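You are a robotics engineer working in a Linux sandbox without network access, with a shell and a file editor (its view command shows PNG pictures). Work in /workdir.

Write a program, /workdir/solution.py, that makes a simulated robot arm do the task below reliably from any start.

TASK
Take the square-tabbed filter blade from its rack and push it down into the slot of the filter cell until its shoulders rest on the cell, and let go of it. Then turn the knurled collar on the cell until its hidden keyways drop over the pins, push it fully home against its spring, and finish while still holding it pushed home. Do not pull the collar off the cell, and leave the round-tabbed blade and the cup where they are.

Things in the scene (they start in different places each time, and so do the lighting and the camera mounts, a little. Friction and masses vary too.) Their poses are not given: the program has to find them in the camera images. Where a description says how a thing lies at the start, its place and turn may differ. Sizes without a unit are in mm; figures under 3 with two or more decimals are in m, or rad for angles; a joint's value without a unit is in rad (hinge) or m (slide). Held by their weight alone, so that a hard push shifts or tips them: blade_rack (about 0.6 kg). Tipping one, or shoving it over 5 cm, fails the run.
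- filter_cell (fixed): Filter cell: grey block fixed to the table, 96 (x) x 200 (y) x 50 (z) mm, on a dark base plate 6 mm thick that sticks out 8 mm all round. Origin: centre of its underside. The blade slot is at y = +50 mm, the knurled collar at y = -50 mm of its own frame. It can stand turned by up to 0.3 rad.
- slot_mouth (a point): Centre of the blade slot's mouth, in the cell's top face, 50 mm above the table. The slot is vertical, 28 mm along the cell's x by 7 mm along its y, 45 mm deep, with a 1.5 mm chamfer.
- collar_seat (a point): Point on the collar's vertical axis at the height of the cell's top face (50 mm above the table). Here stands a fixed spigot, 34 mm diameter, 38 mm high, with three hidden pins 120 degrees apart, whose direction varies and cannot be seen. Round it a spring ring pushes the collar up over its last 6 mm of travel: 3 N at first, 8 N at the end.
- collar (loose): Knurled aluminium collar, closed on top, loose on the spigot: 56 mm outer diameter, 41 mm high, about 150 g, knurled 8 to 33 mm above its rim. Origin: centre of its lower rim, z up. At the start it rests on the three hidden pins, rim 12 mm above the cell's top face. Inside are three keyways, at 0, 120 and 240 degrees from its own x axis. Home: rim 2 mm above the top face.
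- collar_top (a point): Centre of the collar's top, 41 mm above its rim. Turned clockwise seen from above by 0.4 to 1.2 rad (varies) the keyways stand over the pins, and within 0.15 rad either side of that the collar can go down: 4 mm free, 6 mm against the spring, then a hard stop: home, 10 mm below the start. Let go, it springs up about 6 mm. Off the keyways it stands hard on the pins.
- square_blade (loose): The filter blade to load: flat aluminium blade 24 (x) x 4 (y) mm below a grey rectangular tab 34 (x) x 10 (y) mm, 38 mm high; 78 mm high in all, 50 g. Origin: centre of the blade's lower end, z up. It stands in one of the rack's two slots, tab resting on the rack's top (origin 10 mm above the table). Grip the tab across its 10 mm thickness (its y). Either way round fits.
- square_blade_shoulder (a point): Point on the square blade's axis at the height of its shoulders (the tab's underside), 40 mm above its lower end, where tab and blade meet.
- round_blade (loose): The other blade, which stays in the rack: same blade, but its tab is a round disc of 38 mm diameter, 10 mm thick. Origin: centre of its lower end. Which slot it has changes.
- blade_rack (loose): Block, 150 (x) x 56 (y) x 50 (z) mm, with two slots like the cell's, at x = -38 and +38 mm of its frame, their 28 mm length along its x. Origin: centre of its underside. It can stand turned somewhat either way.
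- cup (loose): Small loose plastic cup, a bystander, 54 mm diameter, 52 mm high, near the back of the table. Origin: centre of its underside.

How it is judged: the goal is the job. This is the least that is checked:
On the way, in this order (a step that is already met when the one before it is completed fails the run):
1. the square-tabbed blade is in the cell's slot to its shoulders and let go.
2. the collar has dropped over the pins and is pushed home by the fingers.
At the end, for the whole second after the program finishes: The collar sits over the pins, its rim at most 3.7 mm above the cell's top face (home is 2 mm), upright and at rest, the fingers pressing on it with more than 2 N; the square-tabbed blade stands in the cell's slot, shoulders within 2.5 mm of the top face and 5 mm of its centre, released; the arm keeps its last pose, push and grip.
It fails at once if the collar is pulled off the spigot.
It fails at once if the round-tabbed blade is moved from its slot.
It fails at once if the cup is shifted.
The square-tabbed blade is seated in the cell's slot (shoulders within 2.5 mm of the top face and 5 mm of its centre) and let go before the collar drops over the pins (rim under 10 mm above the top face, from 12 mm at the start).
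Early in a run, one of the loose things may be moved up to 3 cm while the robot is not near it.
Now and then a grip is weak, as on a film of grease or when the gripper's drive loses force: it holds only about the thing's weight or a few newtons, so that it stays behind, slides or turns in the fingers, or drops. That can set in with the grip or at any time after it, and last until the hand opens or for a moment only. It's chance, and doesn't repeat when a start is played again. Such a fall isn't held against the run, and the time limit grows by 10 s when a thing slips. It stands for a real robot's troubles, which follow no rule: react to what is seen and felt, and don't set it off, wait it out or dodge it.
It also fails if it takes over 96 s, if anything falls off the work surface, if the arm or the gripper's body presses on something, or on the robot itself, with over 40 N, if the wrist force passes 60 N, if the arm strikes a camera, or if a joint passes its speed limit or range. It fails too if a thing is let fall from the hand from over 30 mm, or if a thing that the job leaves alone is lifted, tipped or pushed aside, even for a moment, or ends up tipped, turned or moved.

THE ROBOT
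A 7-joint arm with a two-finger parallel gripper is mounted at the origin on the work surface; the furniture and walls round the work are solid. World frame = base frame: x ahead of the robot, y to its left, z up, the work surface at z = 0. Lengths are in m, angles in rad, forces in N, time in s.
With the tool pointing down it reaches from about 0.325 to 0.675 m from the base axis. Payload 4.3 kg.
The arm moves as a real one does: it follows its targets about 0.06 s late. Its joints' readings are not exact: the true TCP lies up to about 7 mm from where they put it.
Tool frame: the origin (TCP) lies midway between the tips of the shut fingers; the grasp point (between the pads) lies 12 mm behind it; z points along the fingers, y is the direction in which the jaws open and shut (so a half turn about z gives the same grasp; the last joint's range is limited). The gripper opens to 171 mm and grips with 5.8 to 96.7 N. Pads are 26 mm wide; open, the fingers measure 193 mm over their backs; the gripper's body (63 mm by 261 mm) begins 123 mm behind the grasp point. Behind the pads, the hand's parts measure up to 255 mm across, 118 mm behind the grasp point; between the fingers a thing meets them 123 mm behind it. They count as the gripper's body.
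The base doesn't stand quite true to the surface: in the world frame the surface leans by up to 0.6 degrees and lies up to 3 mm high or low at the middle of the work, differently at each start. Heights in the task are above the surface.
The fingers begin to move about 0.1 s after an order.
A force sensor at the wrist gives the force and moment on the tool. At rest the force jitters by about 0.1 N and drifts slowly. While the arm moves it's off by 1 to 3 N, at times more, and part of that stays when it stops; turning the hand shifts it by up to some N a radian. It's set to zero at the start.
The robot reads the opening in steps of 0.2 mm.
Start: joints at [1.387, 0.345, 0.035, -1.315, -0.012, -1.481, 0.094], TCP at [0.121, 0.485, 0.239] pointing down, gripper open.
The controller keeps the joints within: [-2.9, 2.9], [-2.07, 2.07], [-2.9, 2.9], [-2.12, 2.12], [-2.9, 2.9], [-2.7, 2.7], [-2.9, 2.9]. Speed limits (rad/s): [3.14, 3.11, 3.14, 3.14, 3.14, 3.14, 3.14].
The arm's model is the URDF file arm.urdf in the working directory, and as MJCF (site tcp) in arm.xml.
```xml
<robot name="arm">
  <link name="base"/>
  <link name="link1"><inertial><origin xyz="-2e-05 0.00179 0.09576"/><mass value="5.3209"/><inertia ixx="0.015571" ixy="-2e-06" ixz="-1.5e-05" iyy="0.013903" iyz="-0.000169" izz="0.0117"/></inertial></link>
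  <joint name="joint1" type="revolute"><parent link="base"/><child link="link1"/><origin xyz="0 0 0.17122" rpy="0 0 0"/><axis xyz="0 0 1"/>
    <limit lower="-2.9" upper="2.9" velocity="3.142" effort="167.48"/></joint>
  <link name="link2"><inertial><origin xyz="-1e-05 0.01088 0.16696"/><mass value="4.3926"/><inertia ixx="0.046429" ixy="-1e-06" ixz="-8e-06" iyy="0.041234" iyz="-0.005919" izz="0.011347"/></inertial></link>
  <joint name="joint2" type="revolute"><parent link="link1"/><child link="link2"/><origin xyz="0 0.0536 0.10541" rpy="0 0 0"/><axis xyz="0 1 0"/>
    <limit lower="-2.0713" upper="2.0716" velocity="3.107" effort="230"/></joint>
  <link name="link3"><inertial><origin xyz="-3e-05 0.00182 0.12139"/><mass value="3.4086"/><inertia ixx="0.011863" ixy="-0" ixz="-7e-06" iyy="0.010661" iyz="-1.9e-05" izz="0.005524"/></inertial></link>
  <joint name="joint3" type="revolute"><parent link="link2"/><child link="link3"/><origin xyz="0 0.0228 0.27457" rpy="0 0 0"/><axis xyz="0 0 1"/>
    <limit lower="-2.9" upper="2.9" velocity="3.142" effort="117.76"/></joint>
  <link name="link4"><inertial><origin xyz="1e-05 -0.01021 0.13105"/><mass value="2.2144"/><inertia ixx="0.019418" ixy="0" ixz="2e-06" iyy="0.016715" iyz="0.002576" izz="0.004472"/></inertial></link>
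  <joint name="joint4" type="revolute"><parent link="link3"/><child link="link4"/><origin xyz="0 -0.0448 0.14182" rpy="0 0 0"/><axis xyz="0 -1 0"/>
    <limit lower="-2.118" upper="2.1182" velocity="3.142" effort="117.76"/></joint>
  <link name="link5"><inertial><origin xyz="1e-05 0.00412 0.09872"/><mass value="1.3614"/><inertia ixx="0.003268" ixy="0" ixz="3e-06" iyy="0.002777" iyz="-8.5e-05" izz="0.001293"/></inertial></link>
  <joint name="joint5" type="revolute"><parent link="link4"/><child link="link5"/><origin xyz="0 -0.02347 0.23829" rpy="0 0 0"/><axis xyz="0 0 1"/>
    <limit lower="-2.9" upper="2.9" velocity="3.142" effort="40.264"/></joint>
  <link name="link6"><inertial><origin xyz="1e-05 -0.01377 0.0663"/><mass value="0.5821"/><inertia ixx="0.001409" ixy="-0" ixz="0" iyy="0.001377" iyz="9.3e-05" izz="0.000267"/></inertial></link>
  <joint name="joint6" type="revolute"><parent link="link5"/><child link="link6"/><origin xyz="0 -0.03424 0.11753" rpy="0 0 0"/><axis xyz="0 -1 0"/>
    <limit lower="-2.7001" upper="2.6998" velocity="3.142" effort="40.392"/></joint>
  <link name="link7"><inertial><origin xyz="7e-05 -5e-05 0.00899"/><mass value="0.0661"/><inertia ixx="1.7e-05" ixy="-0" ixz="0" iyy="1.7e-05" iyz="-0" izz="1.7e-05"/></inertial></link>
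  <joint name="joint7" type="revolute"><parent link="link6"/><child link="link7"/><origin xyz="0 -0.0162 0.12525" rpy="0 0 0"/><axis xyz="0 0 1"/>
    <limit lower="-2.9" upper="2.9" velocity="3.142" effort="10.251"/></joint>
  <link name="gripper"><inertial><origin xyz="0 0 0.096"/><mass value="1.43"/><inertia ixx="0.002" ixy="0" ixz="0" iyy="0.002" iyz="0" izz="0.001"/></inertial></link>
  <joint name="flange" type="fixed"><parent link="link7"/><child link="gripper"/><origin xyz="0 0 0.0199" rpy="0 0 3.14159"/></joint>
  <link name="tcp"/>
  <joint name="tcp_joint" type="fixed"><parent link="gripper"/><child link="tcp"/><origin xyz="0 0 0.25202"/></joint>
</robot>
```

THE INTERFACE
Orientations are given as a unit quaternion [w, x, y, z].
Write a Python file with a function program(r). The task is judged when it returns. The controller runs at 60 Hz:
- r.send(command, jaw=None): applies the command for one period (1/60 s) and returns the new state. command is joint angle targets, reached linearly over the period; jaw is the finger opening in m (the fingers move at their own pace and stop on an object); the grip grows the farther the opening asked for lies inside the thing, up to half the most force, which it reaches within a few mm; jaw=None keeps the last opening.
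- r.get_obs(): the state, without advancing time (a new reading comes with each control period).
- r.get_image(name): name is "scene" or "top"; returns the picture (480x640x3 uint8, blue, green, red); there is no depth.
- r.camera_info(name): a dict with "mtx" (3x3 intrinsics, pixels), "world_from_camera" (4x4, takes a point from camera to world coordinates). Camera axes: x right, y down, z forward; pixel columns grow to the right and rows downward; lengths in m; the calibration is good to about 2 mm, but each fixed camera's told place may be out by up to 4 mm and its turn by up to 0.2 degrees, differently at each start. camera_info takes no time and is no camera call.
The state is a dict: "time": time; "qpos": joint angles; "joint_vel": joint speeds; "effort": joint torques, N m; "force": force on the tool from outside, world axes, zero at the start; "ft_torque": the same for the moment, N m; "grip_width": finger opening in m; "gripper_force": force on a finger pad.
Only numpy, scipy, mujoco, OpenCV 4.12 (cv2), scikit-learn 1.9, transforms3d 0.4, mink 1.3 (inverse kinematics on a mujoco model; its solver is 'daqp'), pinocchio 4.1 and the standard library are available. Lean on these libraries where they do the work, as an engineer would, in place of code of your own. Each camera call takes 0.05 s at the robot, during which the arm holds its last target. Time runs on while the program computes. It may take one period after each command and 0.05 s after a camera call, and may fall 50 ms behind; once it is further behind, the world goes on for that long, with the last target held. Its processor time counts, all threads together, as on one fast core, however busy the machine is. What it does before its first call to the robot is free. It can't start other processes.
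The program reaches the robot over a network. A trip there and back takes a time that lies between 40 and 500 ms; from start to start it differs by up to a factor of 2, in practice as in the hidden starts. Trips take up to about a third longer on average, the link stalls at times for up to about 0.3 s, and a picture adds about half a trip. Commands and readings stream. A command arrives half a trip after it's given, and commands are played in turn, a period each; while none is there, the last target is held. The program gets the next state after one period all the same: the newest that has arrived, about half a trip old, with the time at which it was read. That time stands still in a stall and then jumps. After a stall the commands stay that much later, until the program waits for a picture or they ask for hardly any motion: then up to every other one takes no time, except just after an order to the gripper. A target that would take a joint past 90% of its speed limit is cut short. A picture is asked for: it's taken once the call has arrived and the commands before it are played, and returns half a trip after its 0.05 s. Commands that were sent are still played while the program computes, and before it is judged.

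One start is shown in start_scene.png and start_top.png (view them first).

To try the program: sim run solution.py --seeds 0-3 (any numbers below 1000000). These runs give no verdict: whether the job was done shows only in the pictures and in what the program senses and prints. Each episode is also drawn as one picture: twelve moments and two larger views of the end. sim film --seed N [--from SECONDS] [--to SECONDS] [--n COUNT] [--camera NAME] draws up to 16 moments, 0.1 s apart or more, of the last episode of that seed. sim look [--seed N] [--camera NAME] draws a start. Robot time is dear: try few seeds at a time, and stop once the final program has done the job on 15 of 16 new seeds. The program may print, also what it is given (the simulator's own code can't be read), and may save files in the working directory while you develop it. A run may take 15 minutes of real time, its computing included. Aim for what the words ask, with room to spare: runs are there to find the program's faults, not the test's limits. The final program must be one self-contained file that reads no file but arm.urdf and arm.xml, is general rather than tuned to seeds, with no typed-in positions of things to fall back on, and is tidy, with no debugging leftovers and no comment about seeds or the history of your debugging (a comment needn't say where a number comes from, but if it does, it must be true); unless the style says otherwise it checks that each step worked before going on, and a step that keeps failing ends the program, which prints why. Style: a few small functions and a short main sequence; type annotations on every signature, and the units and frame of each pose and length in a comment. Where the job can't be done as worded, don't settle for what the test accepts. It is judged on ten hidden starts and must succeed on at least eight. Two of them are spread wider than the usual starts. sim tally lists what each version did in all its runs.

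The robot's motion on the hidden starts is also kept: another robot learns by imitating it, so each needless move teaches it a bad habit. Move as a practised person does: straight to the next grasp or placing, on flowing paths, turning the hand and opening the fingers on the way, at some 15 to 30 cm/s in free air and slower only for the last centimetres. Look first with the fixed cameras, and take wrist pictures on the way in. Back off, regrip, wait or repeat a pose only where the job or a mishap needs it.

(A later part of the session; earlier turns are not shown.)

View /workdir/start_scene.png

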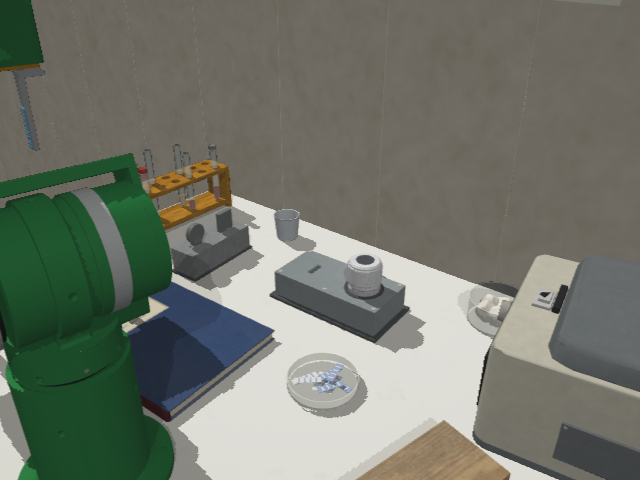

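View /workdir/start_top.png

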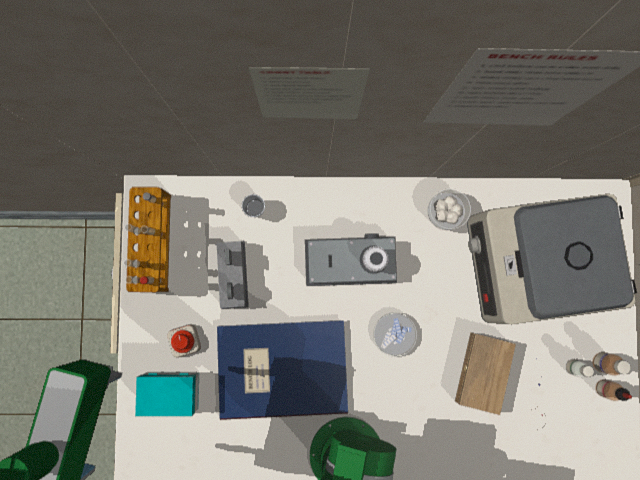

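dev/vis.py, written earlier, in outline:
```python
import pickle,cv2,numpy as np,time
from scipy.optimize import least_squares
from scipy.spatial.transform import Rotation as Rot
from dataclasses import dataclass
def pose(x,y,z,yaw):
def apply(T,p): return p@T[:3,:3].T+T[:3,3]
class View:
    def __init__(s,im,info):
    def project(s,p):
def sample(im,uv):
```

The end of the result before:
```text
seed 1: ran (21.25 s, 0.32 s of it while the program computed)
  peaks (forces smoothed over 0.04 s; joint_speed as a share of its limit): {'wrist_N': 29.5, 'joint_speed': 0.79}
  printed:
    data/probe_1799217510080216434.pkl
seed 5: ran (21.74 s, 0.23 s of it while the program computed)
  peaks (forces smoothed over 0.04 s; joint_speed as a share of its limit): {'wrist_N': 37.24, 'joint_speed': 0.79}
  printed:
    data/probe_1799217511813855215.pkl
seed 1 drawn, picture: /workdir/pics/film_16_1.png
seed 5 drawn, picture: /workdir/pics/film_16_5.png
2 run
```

```bash
cd /workdir; mv data/probe_1799217510080216434.pkl data/p1.pkl; mv data/probe_1799217511813855215.pkl data/p5.pkl
cat > dev/pp.py <<'E'
import pickle,cv2,numpy as np,mujoco
np.set_printoptions(precision=2,suppress=True,linewidth=200)
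m=mujoco.MjModel.from_xml_path('arm.xml');x=mujoco.MjData(m)
def fk(q): x.qpos[:]=q;mujoco.mj_kinematics(m,x);return x.site_xpos[0].copy()
S,L=pickle.load(open('data/p5.pkl','rb'))
cv2.imwrite('dev/z.png',np.vstack([np.hstack([cv2.resize(d['scene'][20:380,100:500],None,fx=2,fy=2,interpolation=cv2.INTER_CUBIC),cv2.resize(d['top'][60:420,60:500],None,fx=2,fy=2,interpolation=cv2.INTER_CUBIC)]) for d in (S[1],S[2],S[3])]))
for i,(p,q,o) in enumerate(L):
    if i%15==0 or (i>len(L)-220 and i%4==0): print(i,round(o['time'],2),p[:3]*1e3,(fk(o['qpos'])-p[:3])*1e3,o['force'],o['ft_torque'],round(o['grip_width']*1e3,1),round(o['gripper_force'],1))
print([d['obs']['qpos'] for d in S])
E
python dev/pp.py
```

View /workdir/dev/z.png

View /workdir/pics/film_16_1.png

```text
0 0.83 [121. 485. 238.] [ 0.03 -0.15 -0.03] [0.17 0.05 0.11] [ 0.   -0.   -0.01] 170.7 0.0
15 1.08 [123.78 483.37 237.67] [-3.07  0.86  0.79] [-1.69  0.11  0.22] [-0.    0.16  0.02] 170.7 0.0
30 1.32 [139.8  474.01 235.76] [-17.44   8.99   3.59] [-0.7   0.24 -0.22] [-0.    0.06  0.01] 147.9 0.0
45 1.58 [173.86 454.1  231.7 ] [-35.95  21.45   2.71] [-0.38  0.74 -0.13] [0.04 0.1  0.  ] 112.4 0.0
60 1.83 [223.71 424.95 225.76] [-51.92  30.54   5.71] [0.33 0.17 0.28] [0.03 0.01 0.  ] 77.8 0.0
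75 2.09 [282.45 390.61 218.76] [-59.63  34.96   6.94] [1.82 0.24 0.9 ] [ 0.03 -0.02 -0.02] 42.3 0.0
90 2.33 [340.87 356.45 211.8 ] [-67.92  39.98  10.04] [ 0.86 -0.44 -0.12] [ 0.   -0.06 -0.01] 35.0 0.0
105 2.59 [389.85 327.82 205.96] [-57.29  29.93   7.99] [ 2.6  -0.43  0.63] [-0.04 -0.14 -0.04] 35.0 0.0
120 2.83 [422.71 308.61 202.05] [-40.77  20.7    6.03] [ 3.33 -1.26  0.06] [-0.03 -0.19 -0.07] 35.0 0.0
135 3.09 [437.61 299.9  200.27] [-17.03  10.     3.3 ] [ 3.47 -1.12  0.1 ] [-0.04 -0.27 -0.07] 35.0 0.0
150 3.34 [439.89 298.56 200.  ] [-2.9   1.83  0.36] [ 3.06 -1.45 -0.15] [-0.07 -0.21 -0.08] 35.0 0.0
165 3.59 [439.89 298.56 183.91] [-0.09  0.22 16.07] [ 2.75 -1.06 -0.35] [-0.08 -0.19 -0.09] 35.0 0.0
180 3.83 [439.89 298.56 136.56] [ 0.58  0.76 53.39] [ 2.93 -1.66  1.23] [-0.08 -0.16 -0.06] 35.0 0.0
195 4.08 [439.89 298.56 115.06] [ 0.07  0.37 34.83] [ 3.75 -1.33 -0.12] [-0.06 -0.17 -0.08] 35.0 0.0
210 5.09 [439.87 295.45 115.  ] [-0.35  3.1  -0.76] [ 3.24 -1.07  0.44] [-0.04 -0.17 -0.06] 35.0 0.0
225 5.33 [439.67 272.27 115.  ] [-0.19 23.92 -1.6 ] [ 3.29 -0.81 -0.59] [ 0.  -0.2 -0.1] 21.2 0.0
240 5.58 [439.29 228.36 115.  ] [ 0.05 47.99 -0.8 ] [ 3.73 -0.59 -0.15] [-0.01 -0.19 -0.08] 10.1 0.0
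255 5.84 [438.88 180.91 115.  ] [ 0.25 49.68  0.06] [ 3.16 -1.08  0.83] [-0.04 -0.19 -0.1 ] 9.9 0.0
270 6.09 [438.61 149.7  115.  ] [ 0.12 32.69  0.35] [ 3.21 -1.5  -0.17] [-0.09 -0.18 -0.08] 9.9 0.0
285 6.33 [438.54 141.67 115.  ] [0.12 9.62 0.35] [ 2.61 -1.7   0.19] [-0.13 -0.18 -0.09] 9.9 0.0
300 7.29 [438.18 137.86 115.5 ] [ 0.45  3.53 -0.47] [ 3.48 -1.18  0.01] [-0.05 -0.19 -0.11] 9.9 0.0
315 7.54 [435.44 109.54 119.19] [ 2.6  29.77 -4.14] [ 2.9  -0.6   0.05] [ 0.02 -0.2  -0.08] 24.9 0.0
330 7.78 [430.25  55.9  126.19] [ 5.3  58.67 -8.02] [ 3.34 -0.61  0.13] [ 0.03 -0.19 -0.06] 58.1 0.0
345 8.04 [424.64  -2.05 133.75] [ 8.29 63.08 -8.24] [ 3.16  0.75 -0.17] [-0.01 -0.13 -0.04] 79.7 0.0
360 8.29 [420.95 -40.18 138.72] [ 6.98 41.98 -5.28] [ 2.37 -0.02  0.14] [-0.05 -0.1  -0.01] 80.0 0.0
375 8.54 [420.   -49.98 140.  ] [ 2.27 11.17 -2.51] [ 1.41  0.14 -0.01] [-0.05 -0.06 -0.  ] 80.0 0.0
390 9.53 [420.   -46.63 140.  ] [-0.02 -3.35 -0.12] [1.13 0.05 0.21] [ 0.03 -0.09 -0.01] 80.0 0.0
405 9.77 [420.   -21.51 140.  ] [  0.16 -28.09   0.37] [ 1.36 -1.14  0.15] [-0.06 -0.07  0.02] 80.0 0.0
420 10.03 [420.    26.07 140.  ] [  2.83 -53.21   2.29] [ 1.01 -0.62  0.51] [-0.06 -0.11 -0.01] 80.0 0.0
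435 10.26 [420.    77.47 140.  ] [  3.   -61.02   2.66] [ 2.86 -2.   -0.51] [-0.05 -0.17 -0.05] 80.0 0.0
450 10.51 [420.   111.29 140.  ] [  1.63 -42.21   3.83] [ 2.72 -1.54  0.37] [-0.04 -0.19 -0.13] 80.0 0.0
465 10.77 [420.   119.98 140.  ] [  1.8  -12.71   3.78] [ 4.03 -1.69 -0.24] [-0.08 -0.19 -0.13] 80.0 0.0
480 11.76 [420.44 119.76 139.7 ] [-0.4   0.12  0.33] [ 3.4  -2.75  0.1 ] [-0.15 -0.2  -0.16] 80.0 0.0
495 12.02 [423.53 118.08 137.64] [-3.51  1.78  1.97] [ 3.72 -3.01  0.36] [-0.15 -0.22 -0.15] 61.8 0.0
510 12.26 [428.74 115.25 134.15] [-7.63  4.85  3.73] [ 3.34 -2.24  0.44] [-0.1  -0.2  -0.15] 28.5 0.0
525 12.5 [433.25 112.8  131.14] [-8.65  4.49  3.38] [ 3.46 -2.09  0.09] [-0.09 -0.21 -0.1 ] 1.2 0.0
540 12.76 [434.92 111.89 130.02] [-5.62  2.78  1.2 ] [ 3.62 -1.37  0.11] [-0.07 -0.19 -0.09] 0.5 0.0
555 13.01 [434.95 111.87 126.39] [-2.65  1.61  3.52] [ 2.99 -1.6  -0.14] [-0.05 -0.2  -0.07] 0.5 0.0
570 13.26 [434.95 111.87  93.6 ] [ 1.52  1.08 35.62] [ 2.74 -1.24  0.49] [-0.08 -0.18 -0.06] 0.5 0.0
585 13.52 [434.95 111.87  62.63] [ 2.33  0.8  35.07] [ 3.09 -1.62  0.54] [-0.07 -0.18 -0.11] 0.5 0.0
600 13.76 [434.95 111.87  60.  ] [1.14 0.32 4.13] [ 3.72 -1.7  -0.75] [-0.04 -0.2  -0.1 ] 0.5 0.0
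615 14.02 [434.95 111.87  59.87] [ 0.44  0.05 -0.18] [ 3.54 -1.59  0.31] [-0.07 -0.21 -0.08] 0.5 0.0
630 14.23 [434.95 111.87  58.87] [-0.05 -0.13  0.55] [ 3.51 -1.35  0.3 ] [-0.06 -0.18 -0.09] 0.5 0.0
645 14.52 [434.95 111.87  57.87] [ 0.08 -0.09  1.02] [ 3.1 -1.2  0.2] [-0.06 -0.18 -0.1 ] 0.5 0.0
660 14.77 [434.95 111.87  56.87] [ 0.32 -0.02  1.66] [ 3.02 -1.53  0.31] [-0.08 -0.18 -0.1 ] 0.5 0.0
675 15.01 [434.95 111.87  55.87] [0.47 0.06 2.03] [ 3.11 -1.22  0.47] [-0.07 -0.18 -0.05] 0.5 0.0
690 15.26 [434.95 111.87  54.87] [0.06 0.27 1.22] [ 2.81 -1.42  0.1 ] [-0.05 -0.19 -0.08] 0.5 0.0
705 15.52 [434.95 111.87  53.87] [-0.06  0.22  1.25] [ 2.82 -1.44  0.09] [-0.07 -0.19 -0.07] 0.5 0.0
720 15.74 [434.95 111.87  52.87] [-0.    0.24  1.46] [ 3.11 -1.4  -0.29] [-0.06 -0.17 -0.09] 0.5 0.0
728 15.9 [434.95 111.87  52.33] [-0.    0.24  1.36] [ 3.01 -1.63 -0.11] [-0.07 -0.18 -0.1 ] 0.5 0.0
732 15.96 [434.95 111.87  52.07] [0.01 0.25 1.4 ] [ 3.   -1.35  0.03] [-0.07 -0.19 -0.09] 0.5 0.0
735 16.02 [434.95 111.87  51.87] [-0.01  0.24  1.36] [ 3.39 -1.55  0.09] [-0.06 -0.19 -0.07] 0.5 0.0
736 16.03 [434.95 111.87  51.8 ] [-0.01  0.23  1.36] [ 3.18 -1.17  0.05] [-0.05 -0.19 -0.09] 0.5 0.0
740 16.1 [434.95 111.87  51.53] [-0.01  0.25  1.36] [ 3.13 -1.54  0.36] [-0.06 -0.16 -0.08] 0.5 0.0
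744 16.16 [434.95 111.87  51.27] [-0.03  0.23  1.39] [ 3.14 -1.6   0.12] [-0.06 -0.17 -0.08] 0.5 0.0
748 16.23 [434.95 111.87  51.  ] [-0.03  0.25  1.38] [ 3.23 -1.71 -0.04] [-0.06 -0.19 -0.08] 0.5 0.0
750 16.26 [434.95 111.87  50.87] [-0.02  0.23  1.39] [ 3.4  -1.58 -0.09] [-0.07 -0.19 -0.09] 0.5 0.0
752 16.3 [434.95 111.87  50.73] [-0.    0.23  1.36] [ 3.43 -1.52  0.2 ] [-0.07 -0.19 -0.09] 0.5 0.0
756 16.37 [434.95 111.87  50.47] [-0.01  0.23  1.36] [ 3.33 -1.47  0.04] [-0.08 -0.2  -0.09] 0.5 0.0
760 16.43 [434.95 111.87  50.2 ] [0.   0.22 1.39] [ 3.47 -1.71 -0.01] [-0.08 -0.21 -0.09] 0.5 0.0
764 16.48 [434.95 111.87  49.93] [-0.02  0.23  1.42] [ 3.6  -1.64  0.23] [-0.06 -0.2  -0.09] 0.5 0.0
765 16.5 [434.95 111.87  49.87] [-0.    0.22  1.43] [ 3.56 -1.61  0.12] [-0.07 -0.2  -0.08] 0.5 0.0
768 16.57 [434.95 111.87  49.67] [-0.02  0.21  1.36] [ 3.52 -1.16 -0.09] [-0.07 -0.19 -0.08] 0.5 0.0
772 16.63 [434.95 111.87  49.4 ] [-0.02  0.22  1.36] [ 3.05 -1.37  0.13] [-0.06 -0.19 -0.1 ] 0.5 0.0
776 16.69 [434.95 111.87  49.13] [-0.04  0.22  1.4 ] [ 2.86 -1.1   3.  ] [-0.05 -0.02 -0.08] 0.5 1.6
780 16.75 [434.95 111.87  49.  ] [-0.01  0.22  1.52] [ 2.04 -1.33  6.23] [ 0.01  0.11 -0.08] 0.5 3.1
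784 16.82 [434.95 111.87  49.  ] [0.01 0.24 1.51] [ 0.6  -1.54  9.49] [-0.05  0.57 -0.06] 0.5 4.7
788 16.88 [434.95 111.87  49.  ] [-0.01  0.24  1.47] [ 0.38 -1.52 11.75] [-0.01  0.67 -0.06] 0.5 5.8
792 16.97 [434.95 111.87  49.  ] [0.01 0.22 1.47] [-1.23 -1.66 16.57] [-0.02  1.17 -0.05] 0.5 8.1
795 17.02 [434.95 111.87  49.  ] [0.01 0.24 1.45] [-1.96 -1.37 20.32] [ 0.04  1.22 -0.05] 0.5 10.0
796 17.03 [434.95 111.87  49.  ] [0.01 0.22 1.43] [-2.01 -1.59 21.04] [ 0.06  1.29 -0.07] 0.5 10.5
800 17.1 [434.95 111.87  49.  ] [0.01 0.24 1.43] [-2.47 -1.8  22.2 ] [ 0.04  1.38 -0.05] 0.5 11.0
804 17.17 [434.95 111.87  49.  ] [-0.    0.22  1.43] [-2.21 -1.68 22.19] [ 0.05  1.38 -0.05] 0.5 11.0
808 17.23 [434.95 111.87  49.  ] [0.   0.23 1.42] [-2.5  -1.65 22.31] [ 0.03  1.38 -0.04] 0.5 11.0
810 17.98 [434.95 111.87  49.  ] [0.02 0.23 1.43] [-2.2  -1.78 22.34] [ 0.05  1.39 -0.06] 0.5 11.0
812 17.99 [434.95 111.88  49.  ] [-0.01  0.23  1.42] [-2.3  -1.42 22.03] [ 0.06  1.37 -0.06] 0.5 11.0
816 18.06 [434.95 111.97  49.  ] [-0.01  0.14  1.43] [-2.44 -1.5  22.18] [ 0.04  1.38 -0.06] 0.5 11.0
820 18.13 [434.95 112.15  49.  ] [ 0.02 -0.05  1.44] [-2.34 -1.62 21.9 ] [ 0.06  1.39 -0.06] 0.5 11.0
824 18.21 [434.95 112.4   49.  ] [ 0.01 -0.31  1.43] [-2.22 -1.65 21.88] [ 0.04  1.37 -0.05] 0.5 11.0
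825 18.22 [434.95 112.47  49.  ] [ 0.   -0.37  1.44] [-2.52 -1.79 21.95] [ 0.05  1.39 -0.06] 0.5 11.0
828 18.27 [434.95 112.65  49.  ] [ 0.   -0.54  1.42] [-2.44 -1.41 22.18] [ 0.05  1.4  -0.05] 0.5 11.0
832 18.34 [434.95 112.81  49.  ] [ 0.02 -0.72  1.42] [-2.29 -1.78 22.12] [ 0.05  1.39 -0.04] 0.5 11.0
836 18.4 [434.95 112.87  49.  ] [ 0.02 -0.77  1.43] [-2.46 -1.58 22.13] [ 0.07  1.39 -0.05] 0.5 11.0
840 18.48 [434.95 112.87  49.  ] [ 0.   -0.78  1.43] [-2.32 -1.79 22.26] [ 0.02  1.38 -0.03] 0.5 11.0
844 18.52 [434.95 112.87  49.  ] [-0.   -0.77  1.42] [-2.49 -1.66 22.25] [ 0.04  1.43 -0.04] 0.5 11.0
848 18.59 [434.95 112.87  49.  ] [-0.   -0.78  1.42] [-2.47 -1.57 22.19] [ 0.04  1.46 -0.05] 0.5 11.1
852 18.68 [434.95 112.87  49.  ] [-0.   -0.77  1.42] [-2.69 -1.54 22.47] [ 0.03  1.47 -0.03] 0.5 11.1
855 18.72 [434.95 112.87  49.  ] [ 0.01 -0.77  1.43] [-2.97 -1.55 22.47] [ 0.05  1.46 -0.03] 0.5 11.1
856 18.74 [434.95 112.87  49.  ] [ 0.01 -0.78  1.44] [-2.86 -1.64 22.46] [ 0.05  1.48 -0.04] 0.5 11.1
860 18.8 [434.95 112.87  49.  ] [ 0.02 -0.76  1.44] [-3.08 -1.62 22.38] [ 0.03  1.5  -0.01] 0.5 11.1
864 18.88 [434.95 112.87  49.  ] [ 0.01 -0.78  1.43] [-2.9  -1.73 22.56] [ 0.04  1.47 -0.03] 0.5 11.1
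868 18.93 [434.99 112.87  49.  ] [-0.04 -0.76  1.42] [-2.5  -1.85 22.32] [ 0.04  1.48 -0.03] 0.5 11.1
870 18.98 [435.05 112.87  49.  ] [-0.1  -0.78  1.43] [-2.67 -1.88 22.33] [ 0.04  1.47 -0.04] 0.5 11.1
872 19.0 [435.13 112.87  49.  ] [-0.18 -0.76  1.43] [-2.71 -1.85 22.4 ] [ 0.05  1.48 -0.03] 0.5 11.1
876 19.07 [435.36 112.87  49.  ] [-0.41 -0.76  1.42] [-2.72 -1.71 22.36] [ 0.04  1.47 -0.02] 0.5 11.1
880 19.12 [435.61 112.87  49.  ] [-0.66 -0.77  1.42] [-2.63 -1.71 22.32] [ 0.04  1.46 -0.03] 0.5 11.1
884 19.21 [435.82 112.87  49.  ] [-0.87 -0.76  1.43] [-2.75 -1.5  22.34] [ 0.04  1.47 -0.03] 0.5 11.1
885 19.23 [435.86 112.87  49.  ] [-0.9  -0.77  1.42] [-2.85 -1.61 22.19] [ 0.03  1.47 -0.03] 0.5 11.1
888 19.27 [435.93 112.87  49.  ] [-0.97 -0.76  1.43] [-2.68 -1.71 22.41] [ 0.03  1.47 -0.04] 0.5 11.1
892 19.33 [435.95 112.87  49.  ] [-0.99 -0.77  1.39] [-4.18 -1.41 31.16] [ 0.15  1.87 -0.02] 0.5 15.5
896 19.41 [435.95 112.87  49.  ] [-1.01 -0.77  1.37] [-4.62 -1.49 33.82] [ 0.19  1.95 -0.03] 0.5 16.8
900 19.47 [435.95 112.87  49.  ] [-0.98 -0.77  1.38] [-4.9  -0.97 35.86] [ 0.22  2.07 -0.02] 0.5 17.8
904 19.53 [435.95 112.87  49.  ] [-0.98 -0.76  1.37] [-4.91 -1.36 36.58] [ 0.22  2.1  -0.01] 0.5 18.2
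908 19.61 [435.95 112.87  49.  ] [-1.01 -0.78  1.36] [-5.14 -1.44 36.46] [ 0.24  2.08 -0.02] 0.5 18.2
912 19.67 [435.95 112.87  49.  ] [-1.   -0.77  1.36] [-4.73 -1.23 36.42] [ 0.24  2.11 -0.02] 0.5 18.2
915 19.73 [435.95 112.87  49.  ] [-1.   -0.76  1.37] [-5.   -1.21 36.44] [ 0.21  2.09 -0.03] 0.5 18.2
916 19.74 [435.95 112.87  49.  ] [-0.99 -0.77  1.38] [-4.98 -1.17 36.52] [ 0.25  2.1  -0.01] 0.5 18.2
920 19.81 [435.95 112.87  49.09] [-1.01 -0.77  1.27] [-4.97 -1.31 36.69] [ 0.25  2.1  -0.  ] 0.5 18.2
924 19.87 [435.95 112.87  49.95] [-1.   -0.78  0.4 ] [-4.96 -1.51 36.69] [ 0.22  2.11 -0.03] 0.5 18.2
928 19.93 [435.95 112.87  51.82] [-1.   -0.77 -1.46] [-5.01 -1.38 36.66] [ 0.23  2.1  -0.02] 0.5 18.2
930 19.95 [435.95 112.87  53.04] [-0.99 -0.77 -2.67] [-4.8  -1.53 36.52] [ 0.23  2.09 -0.02] 0.5 18.2
932 20.01 [435.95 112.87  54.32] [-1.   -0.78 -3.96] [-5.4  -1.65 36.43] [ 0.24  2.11 -0.02] 0.5 18.2
936 20.06 [435.95 112.87  56.73] [-0.99 -0.77 -6.36] [-4.93 -1.33 36.2 ] [ 0.25  2.09 -0.02] 0.5 18.2
940 20.14 [435.95 112.87  58.37] [-0.98 -0.77 -7.99] [-5.89 -1.89 35.25] [ 0.12  2.33 -0.02] 0.5 17.5
944 20.21 [435.95 112.87  58.97] [-1.01 -0.78 -8.46] [ 1.6  -1.31  9.9 ] [ 0.08  0.3  -0.06] 0.5 4.8
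945 20.23 [435.95 112.87  59.  ] [-1.03 -0.79 -8.45] [ 3.45 -1.28  4.11] [ 0.01 -0.17 -0.1 ] 0.5 1.9
[array([ 1.39,  0.35,  0.03, -1.32, -0.01, -1.48,  0.09]), array([ 0.68,  0.5 , -0.  , -1.45,  0.  , -1.2 ,  0.72]), array([ 0.4 ,  0.34, -0.  , -1.69, -0.  , -1.11,  0.52]), array([-0.02,  0.23, -0.  , -1.76, -0.  , -1.15, -0.92]), array([ 0.38,  0.26, -0.  , -1.72, -0.  , -1.16,  1.08]), array([ 0.35,  0.4 ,  0.  , -1.81, -0.  , -0.93,  0.47])]
```

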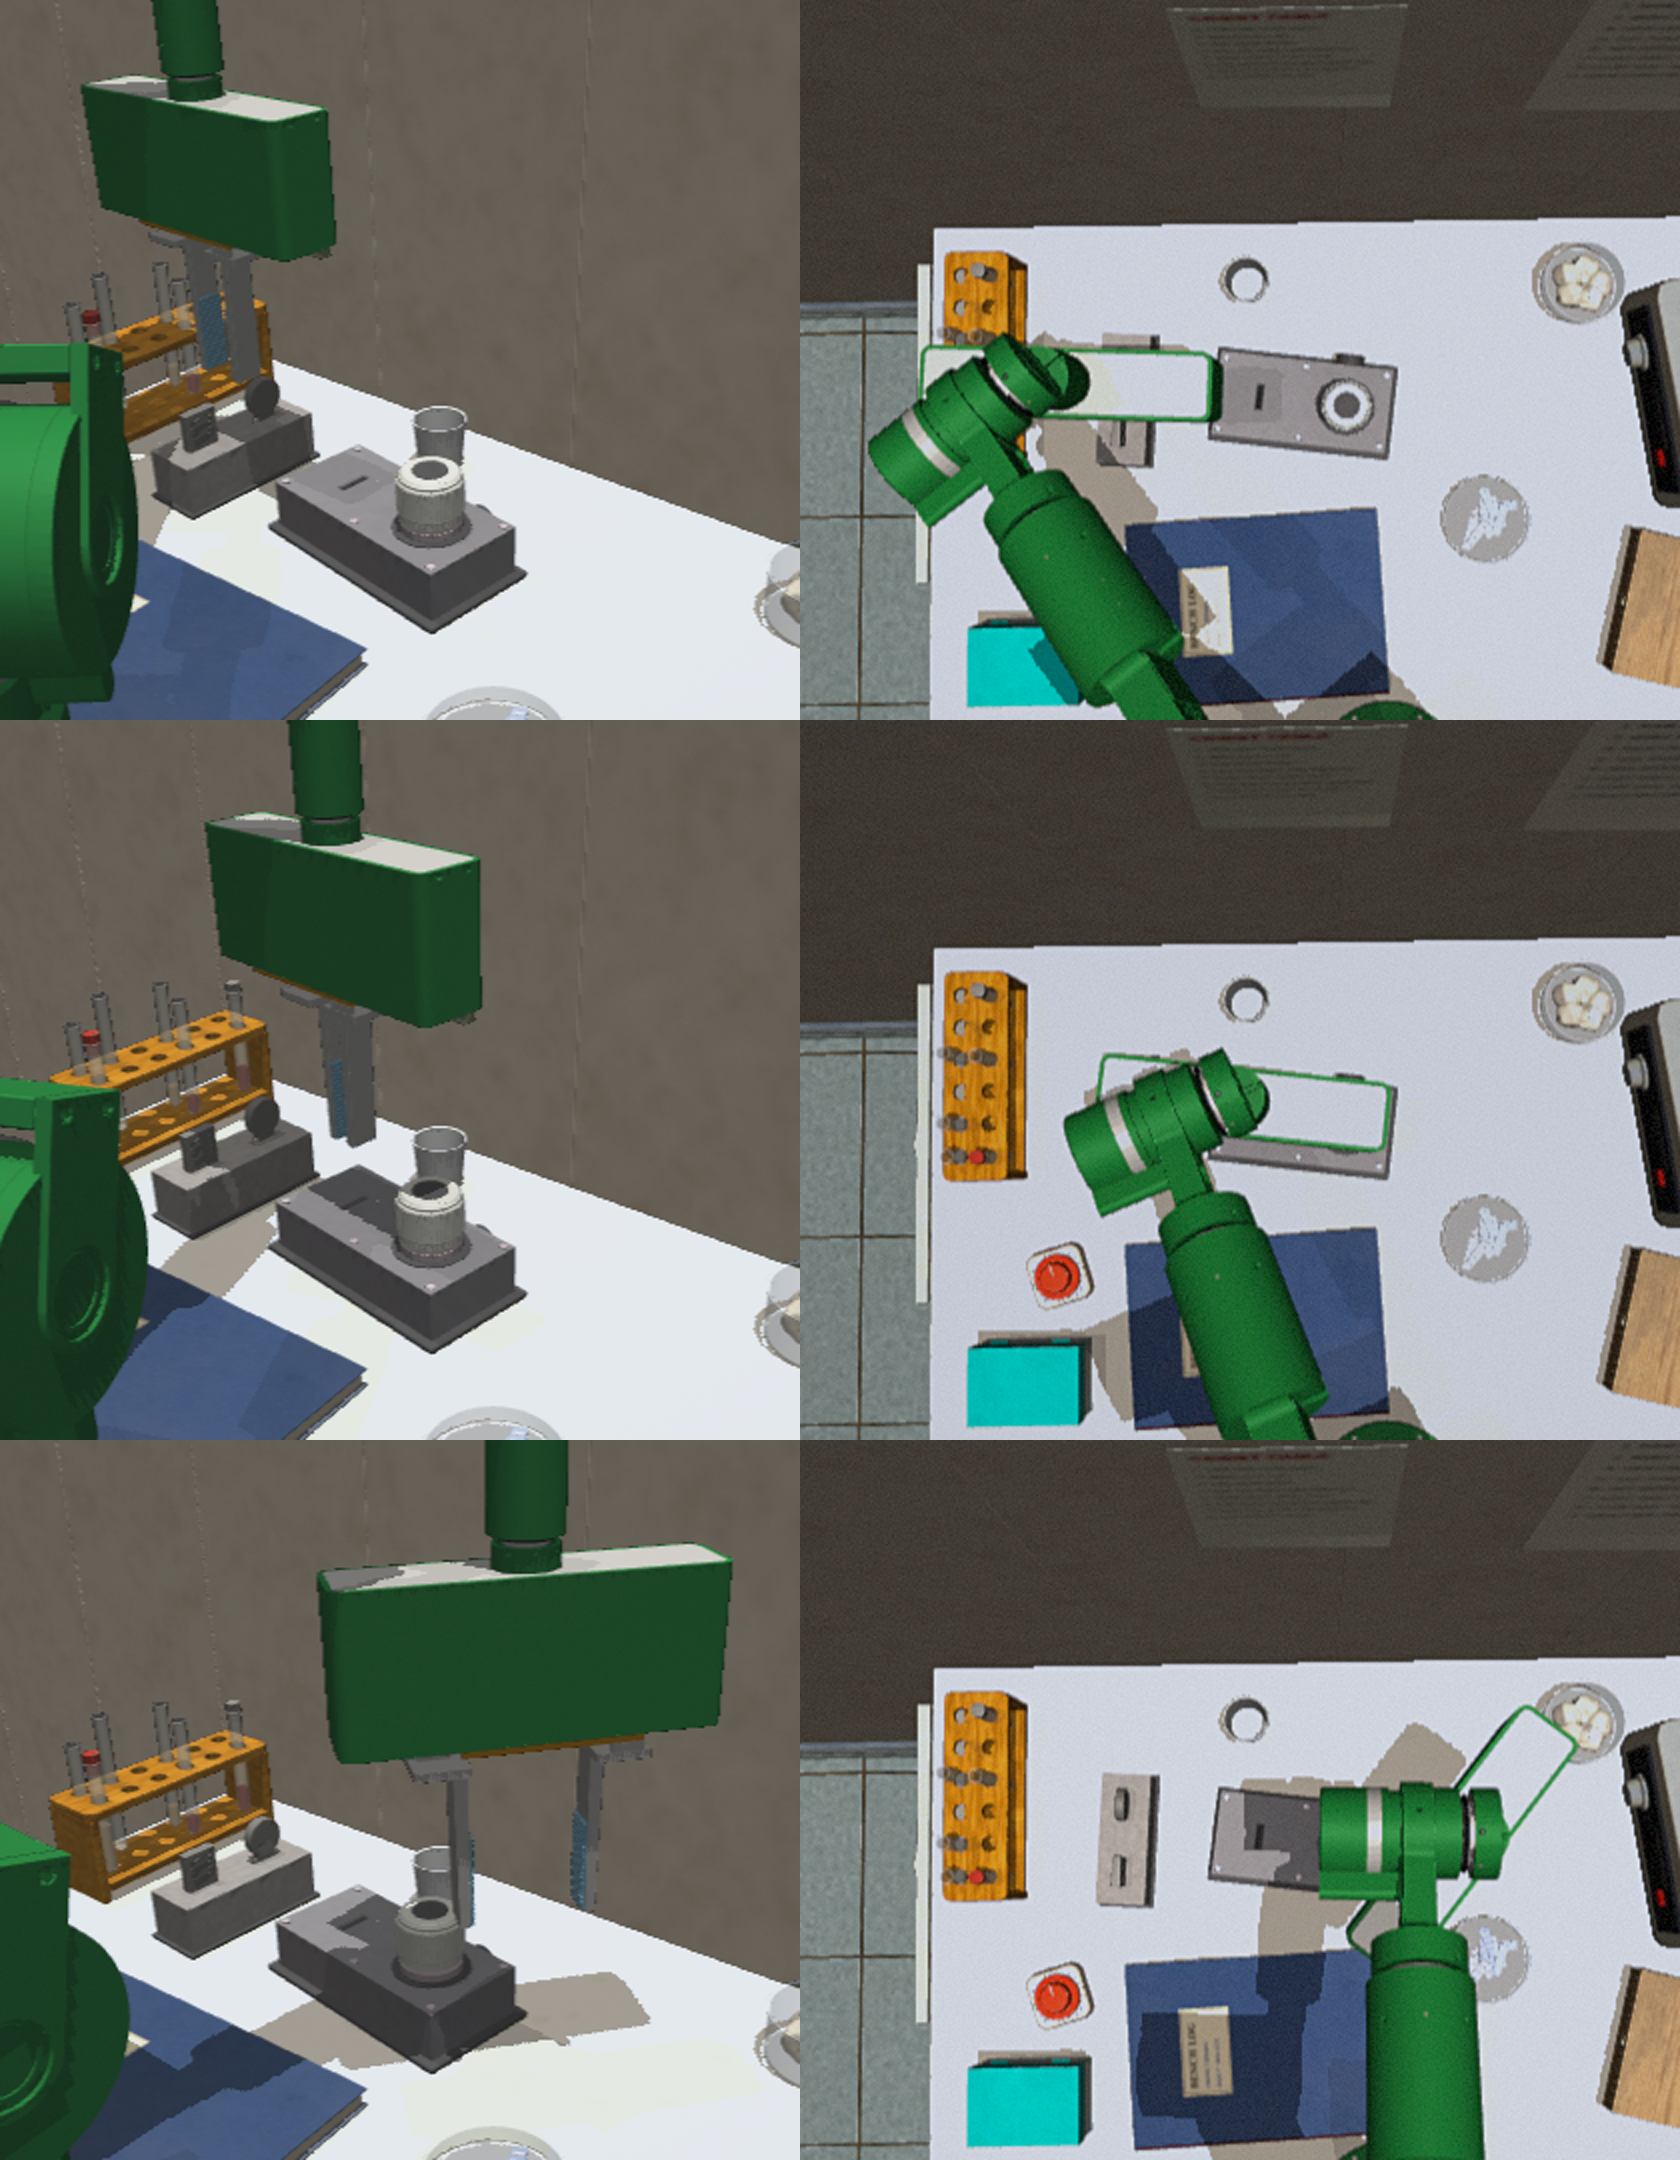

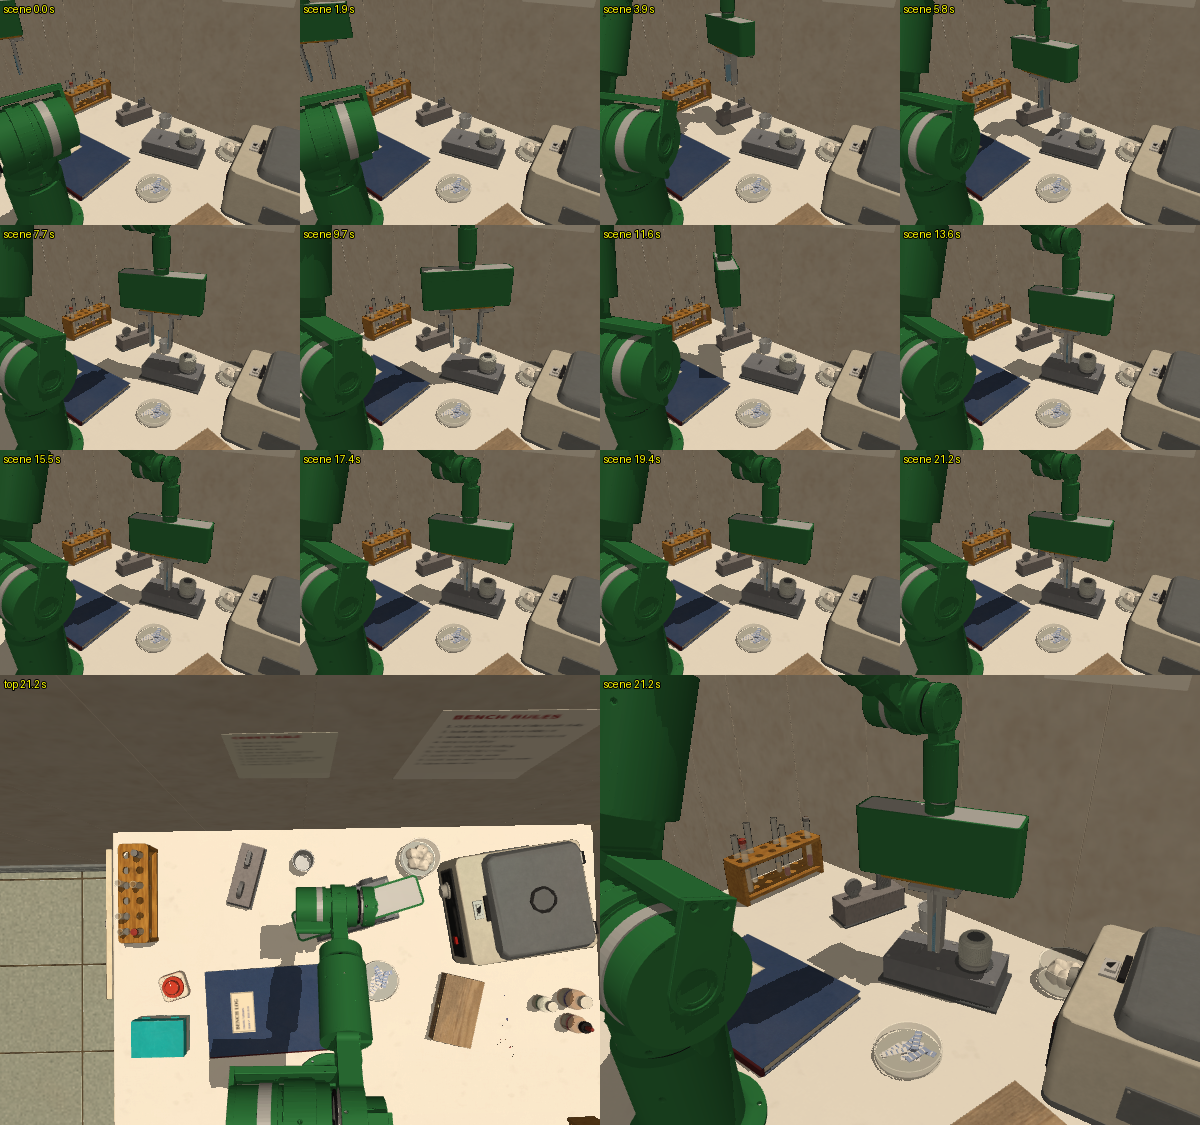

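```bash
cd /workdir; cat > dev/h.py <<'E'
import sys; sys.path.insert(0,'dev')
from vis import *
import mujoco
m=mujoco.MjModel.from_xml_path('arm.xml');x=mujoco.MjData(m)
def fk(q):
    x.qpos[:]=q;mujoco.mj_kinematics(m,x);T=np.eye(4);T[:3,3]=x.site_xpos[0];T[:3,:3]=x.site_xmat[0].reshape(3,3)@np.diag([1,-1,-1]);return T
S,L=pickle.load(open('data/p1.pkl','rb'))
out=[]
for d,k in((S[2],'scene'),(S[3],'scene'),(S[4],'scene'),(S[2],'top')):
    v=View(d[k],d[k+'_info']);T=fk(d['obs']['qpos'])
    c=v.project(apply(T,np.array([0,0,.13 if k=='scene' else .23]))).astype(int)-[100,95]
    c=np.maximum(c,0)
    im=cv2.resize(d[k][c[1]:c[1]+200,c[0]:c[0]+200],None,fx=5,fy=5,interpolation=cv2.INTER_NEAREST)
    for sx in(-1,1):
      for sy in(-1,1):
        for p in([.0315,.1305,.135],[.0315,.1305,.235],[.013,d['obs']['grip_width']/2,0]):
            u=(v.project(apply(T,np.array(p)*[sx,sy,1]))-c+.5)*5
            cv2.circle(im,tuple(u.astype(int)),3,(0,0,255),-1)
    out.append(im)
cv2.imwrite('dev/z.png',np.vstack([np.hstack(out[:2]),np.hstack(out[2:])]))
E
python dev/h.py
```

View /workdir/dev/z.png

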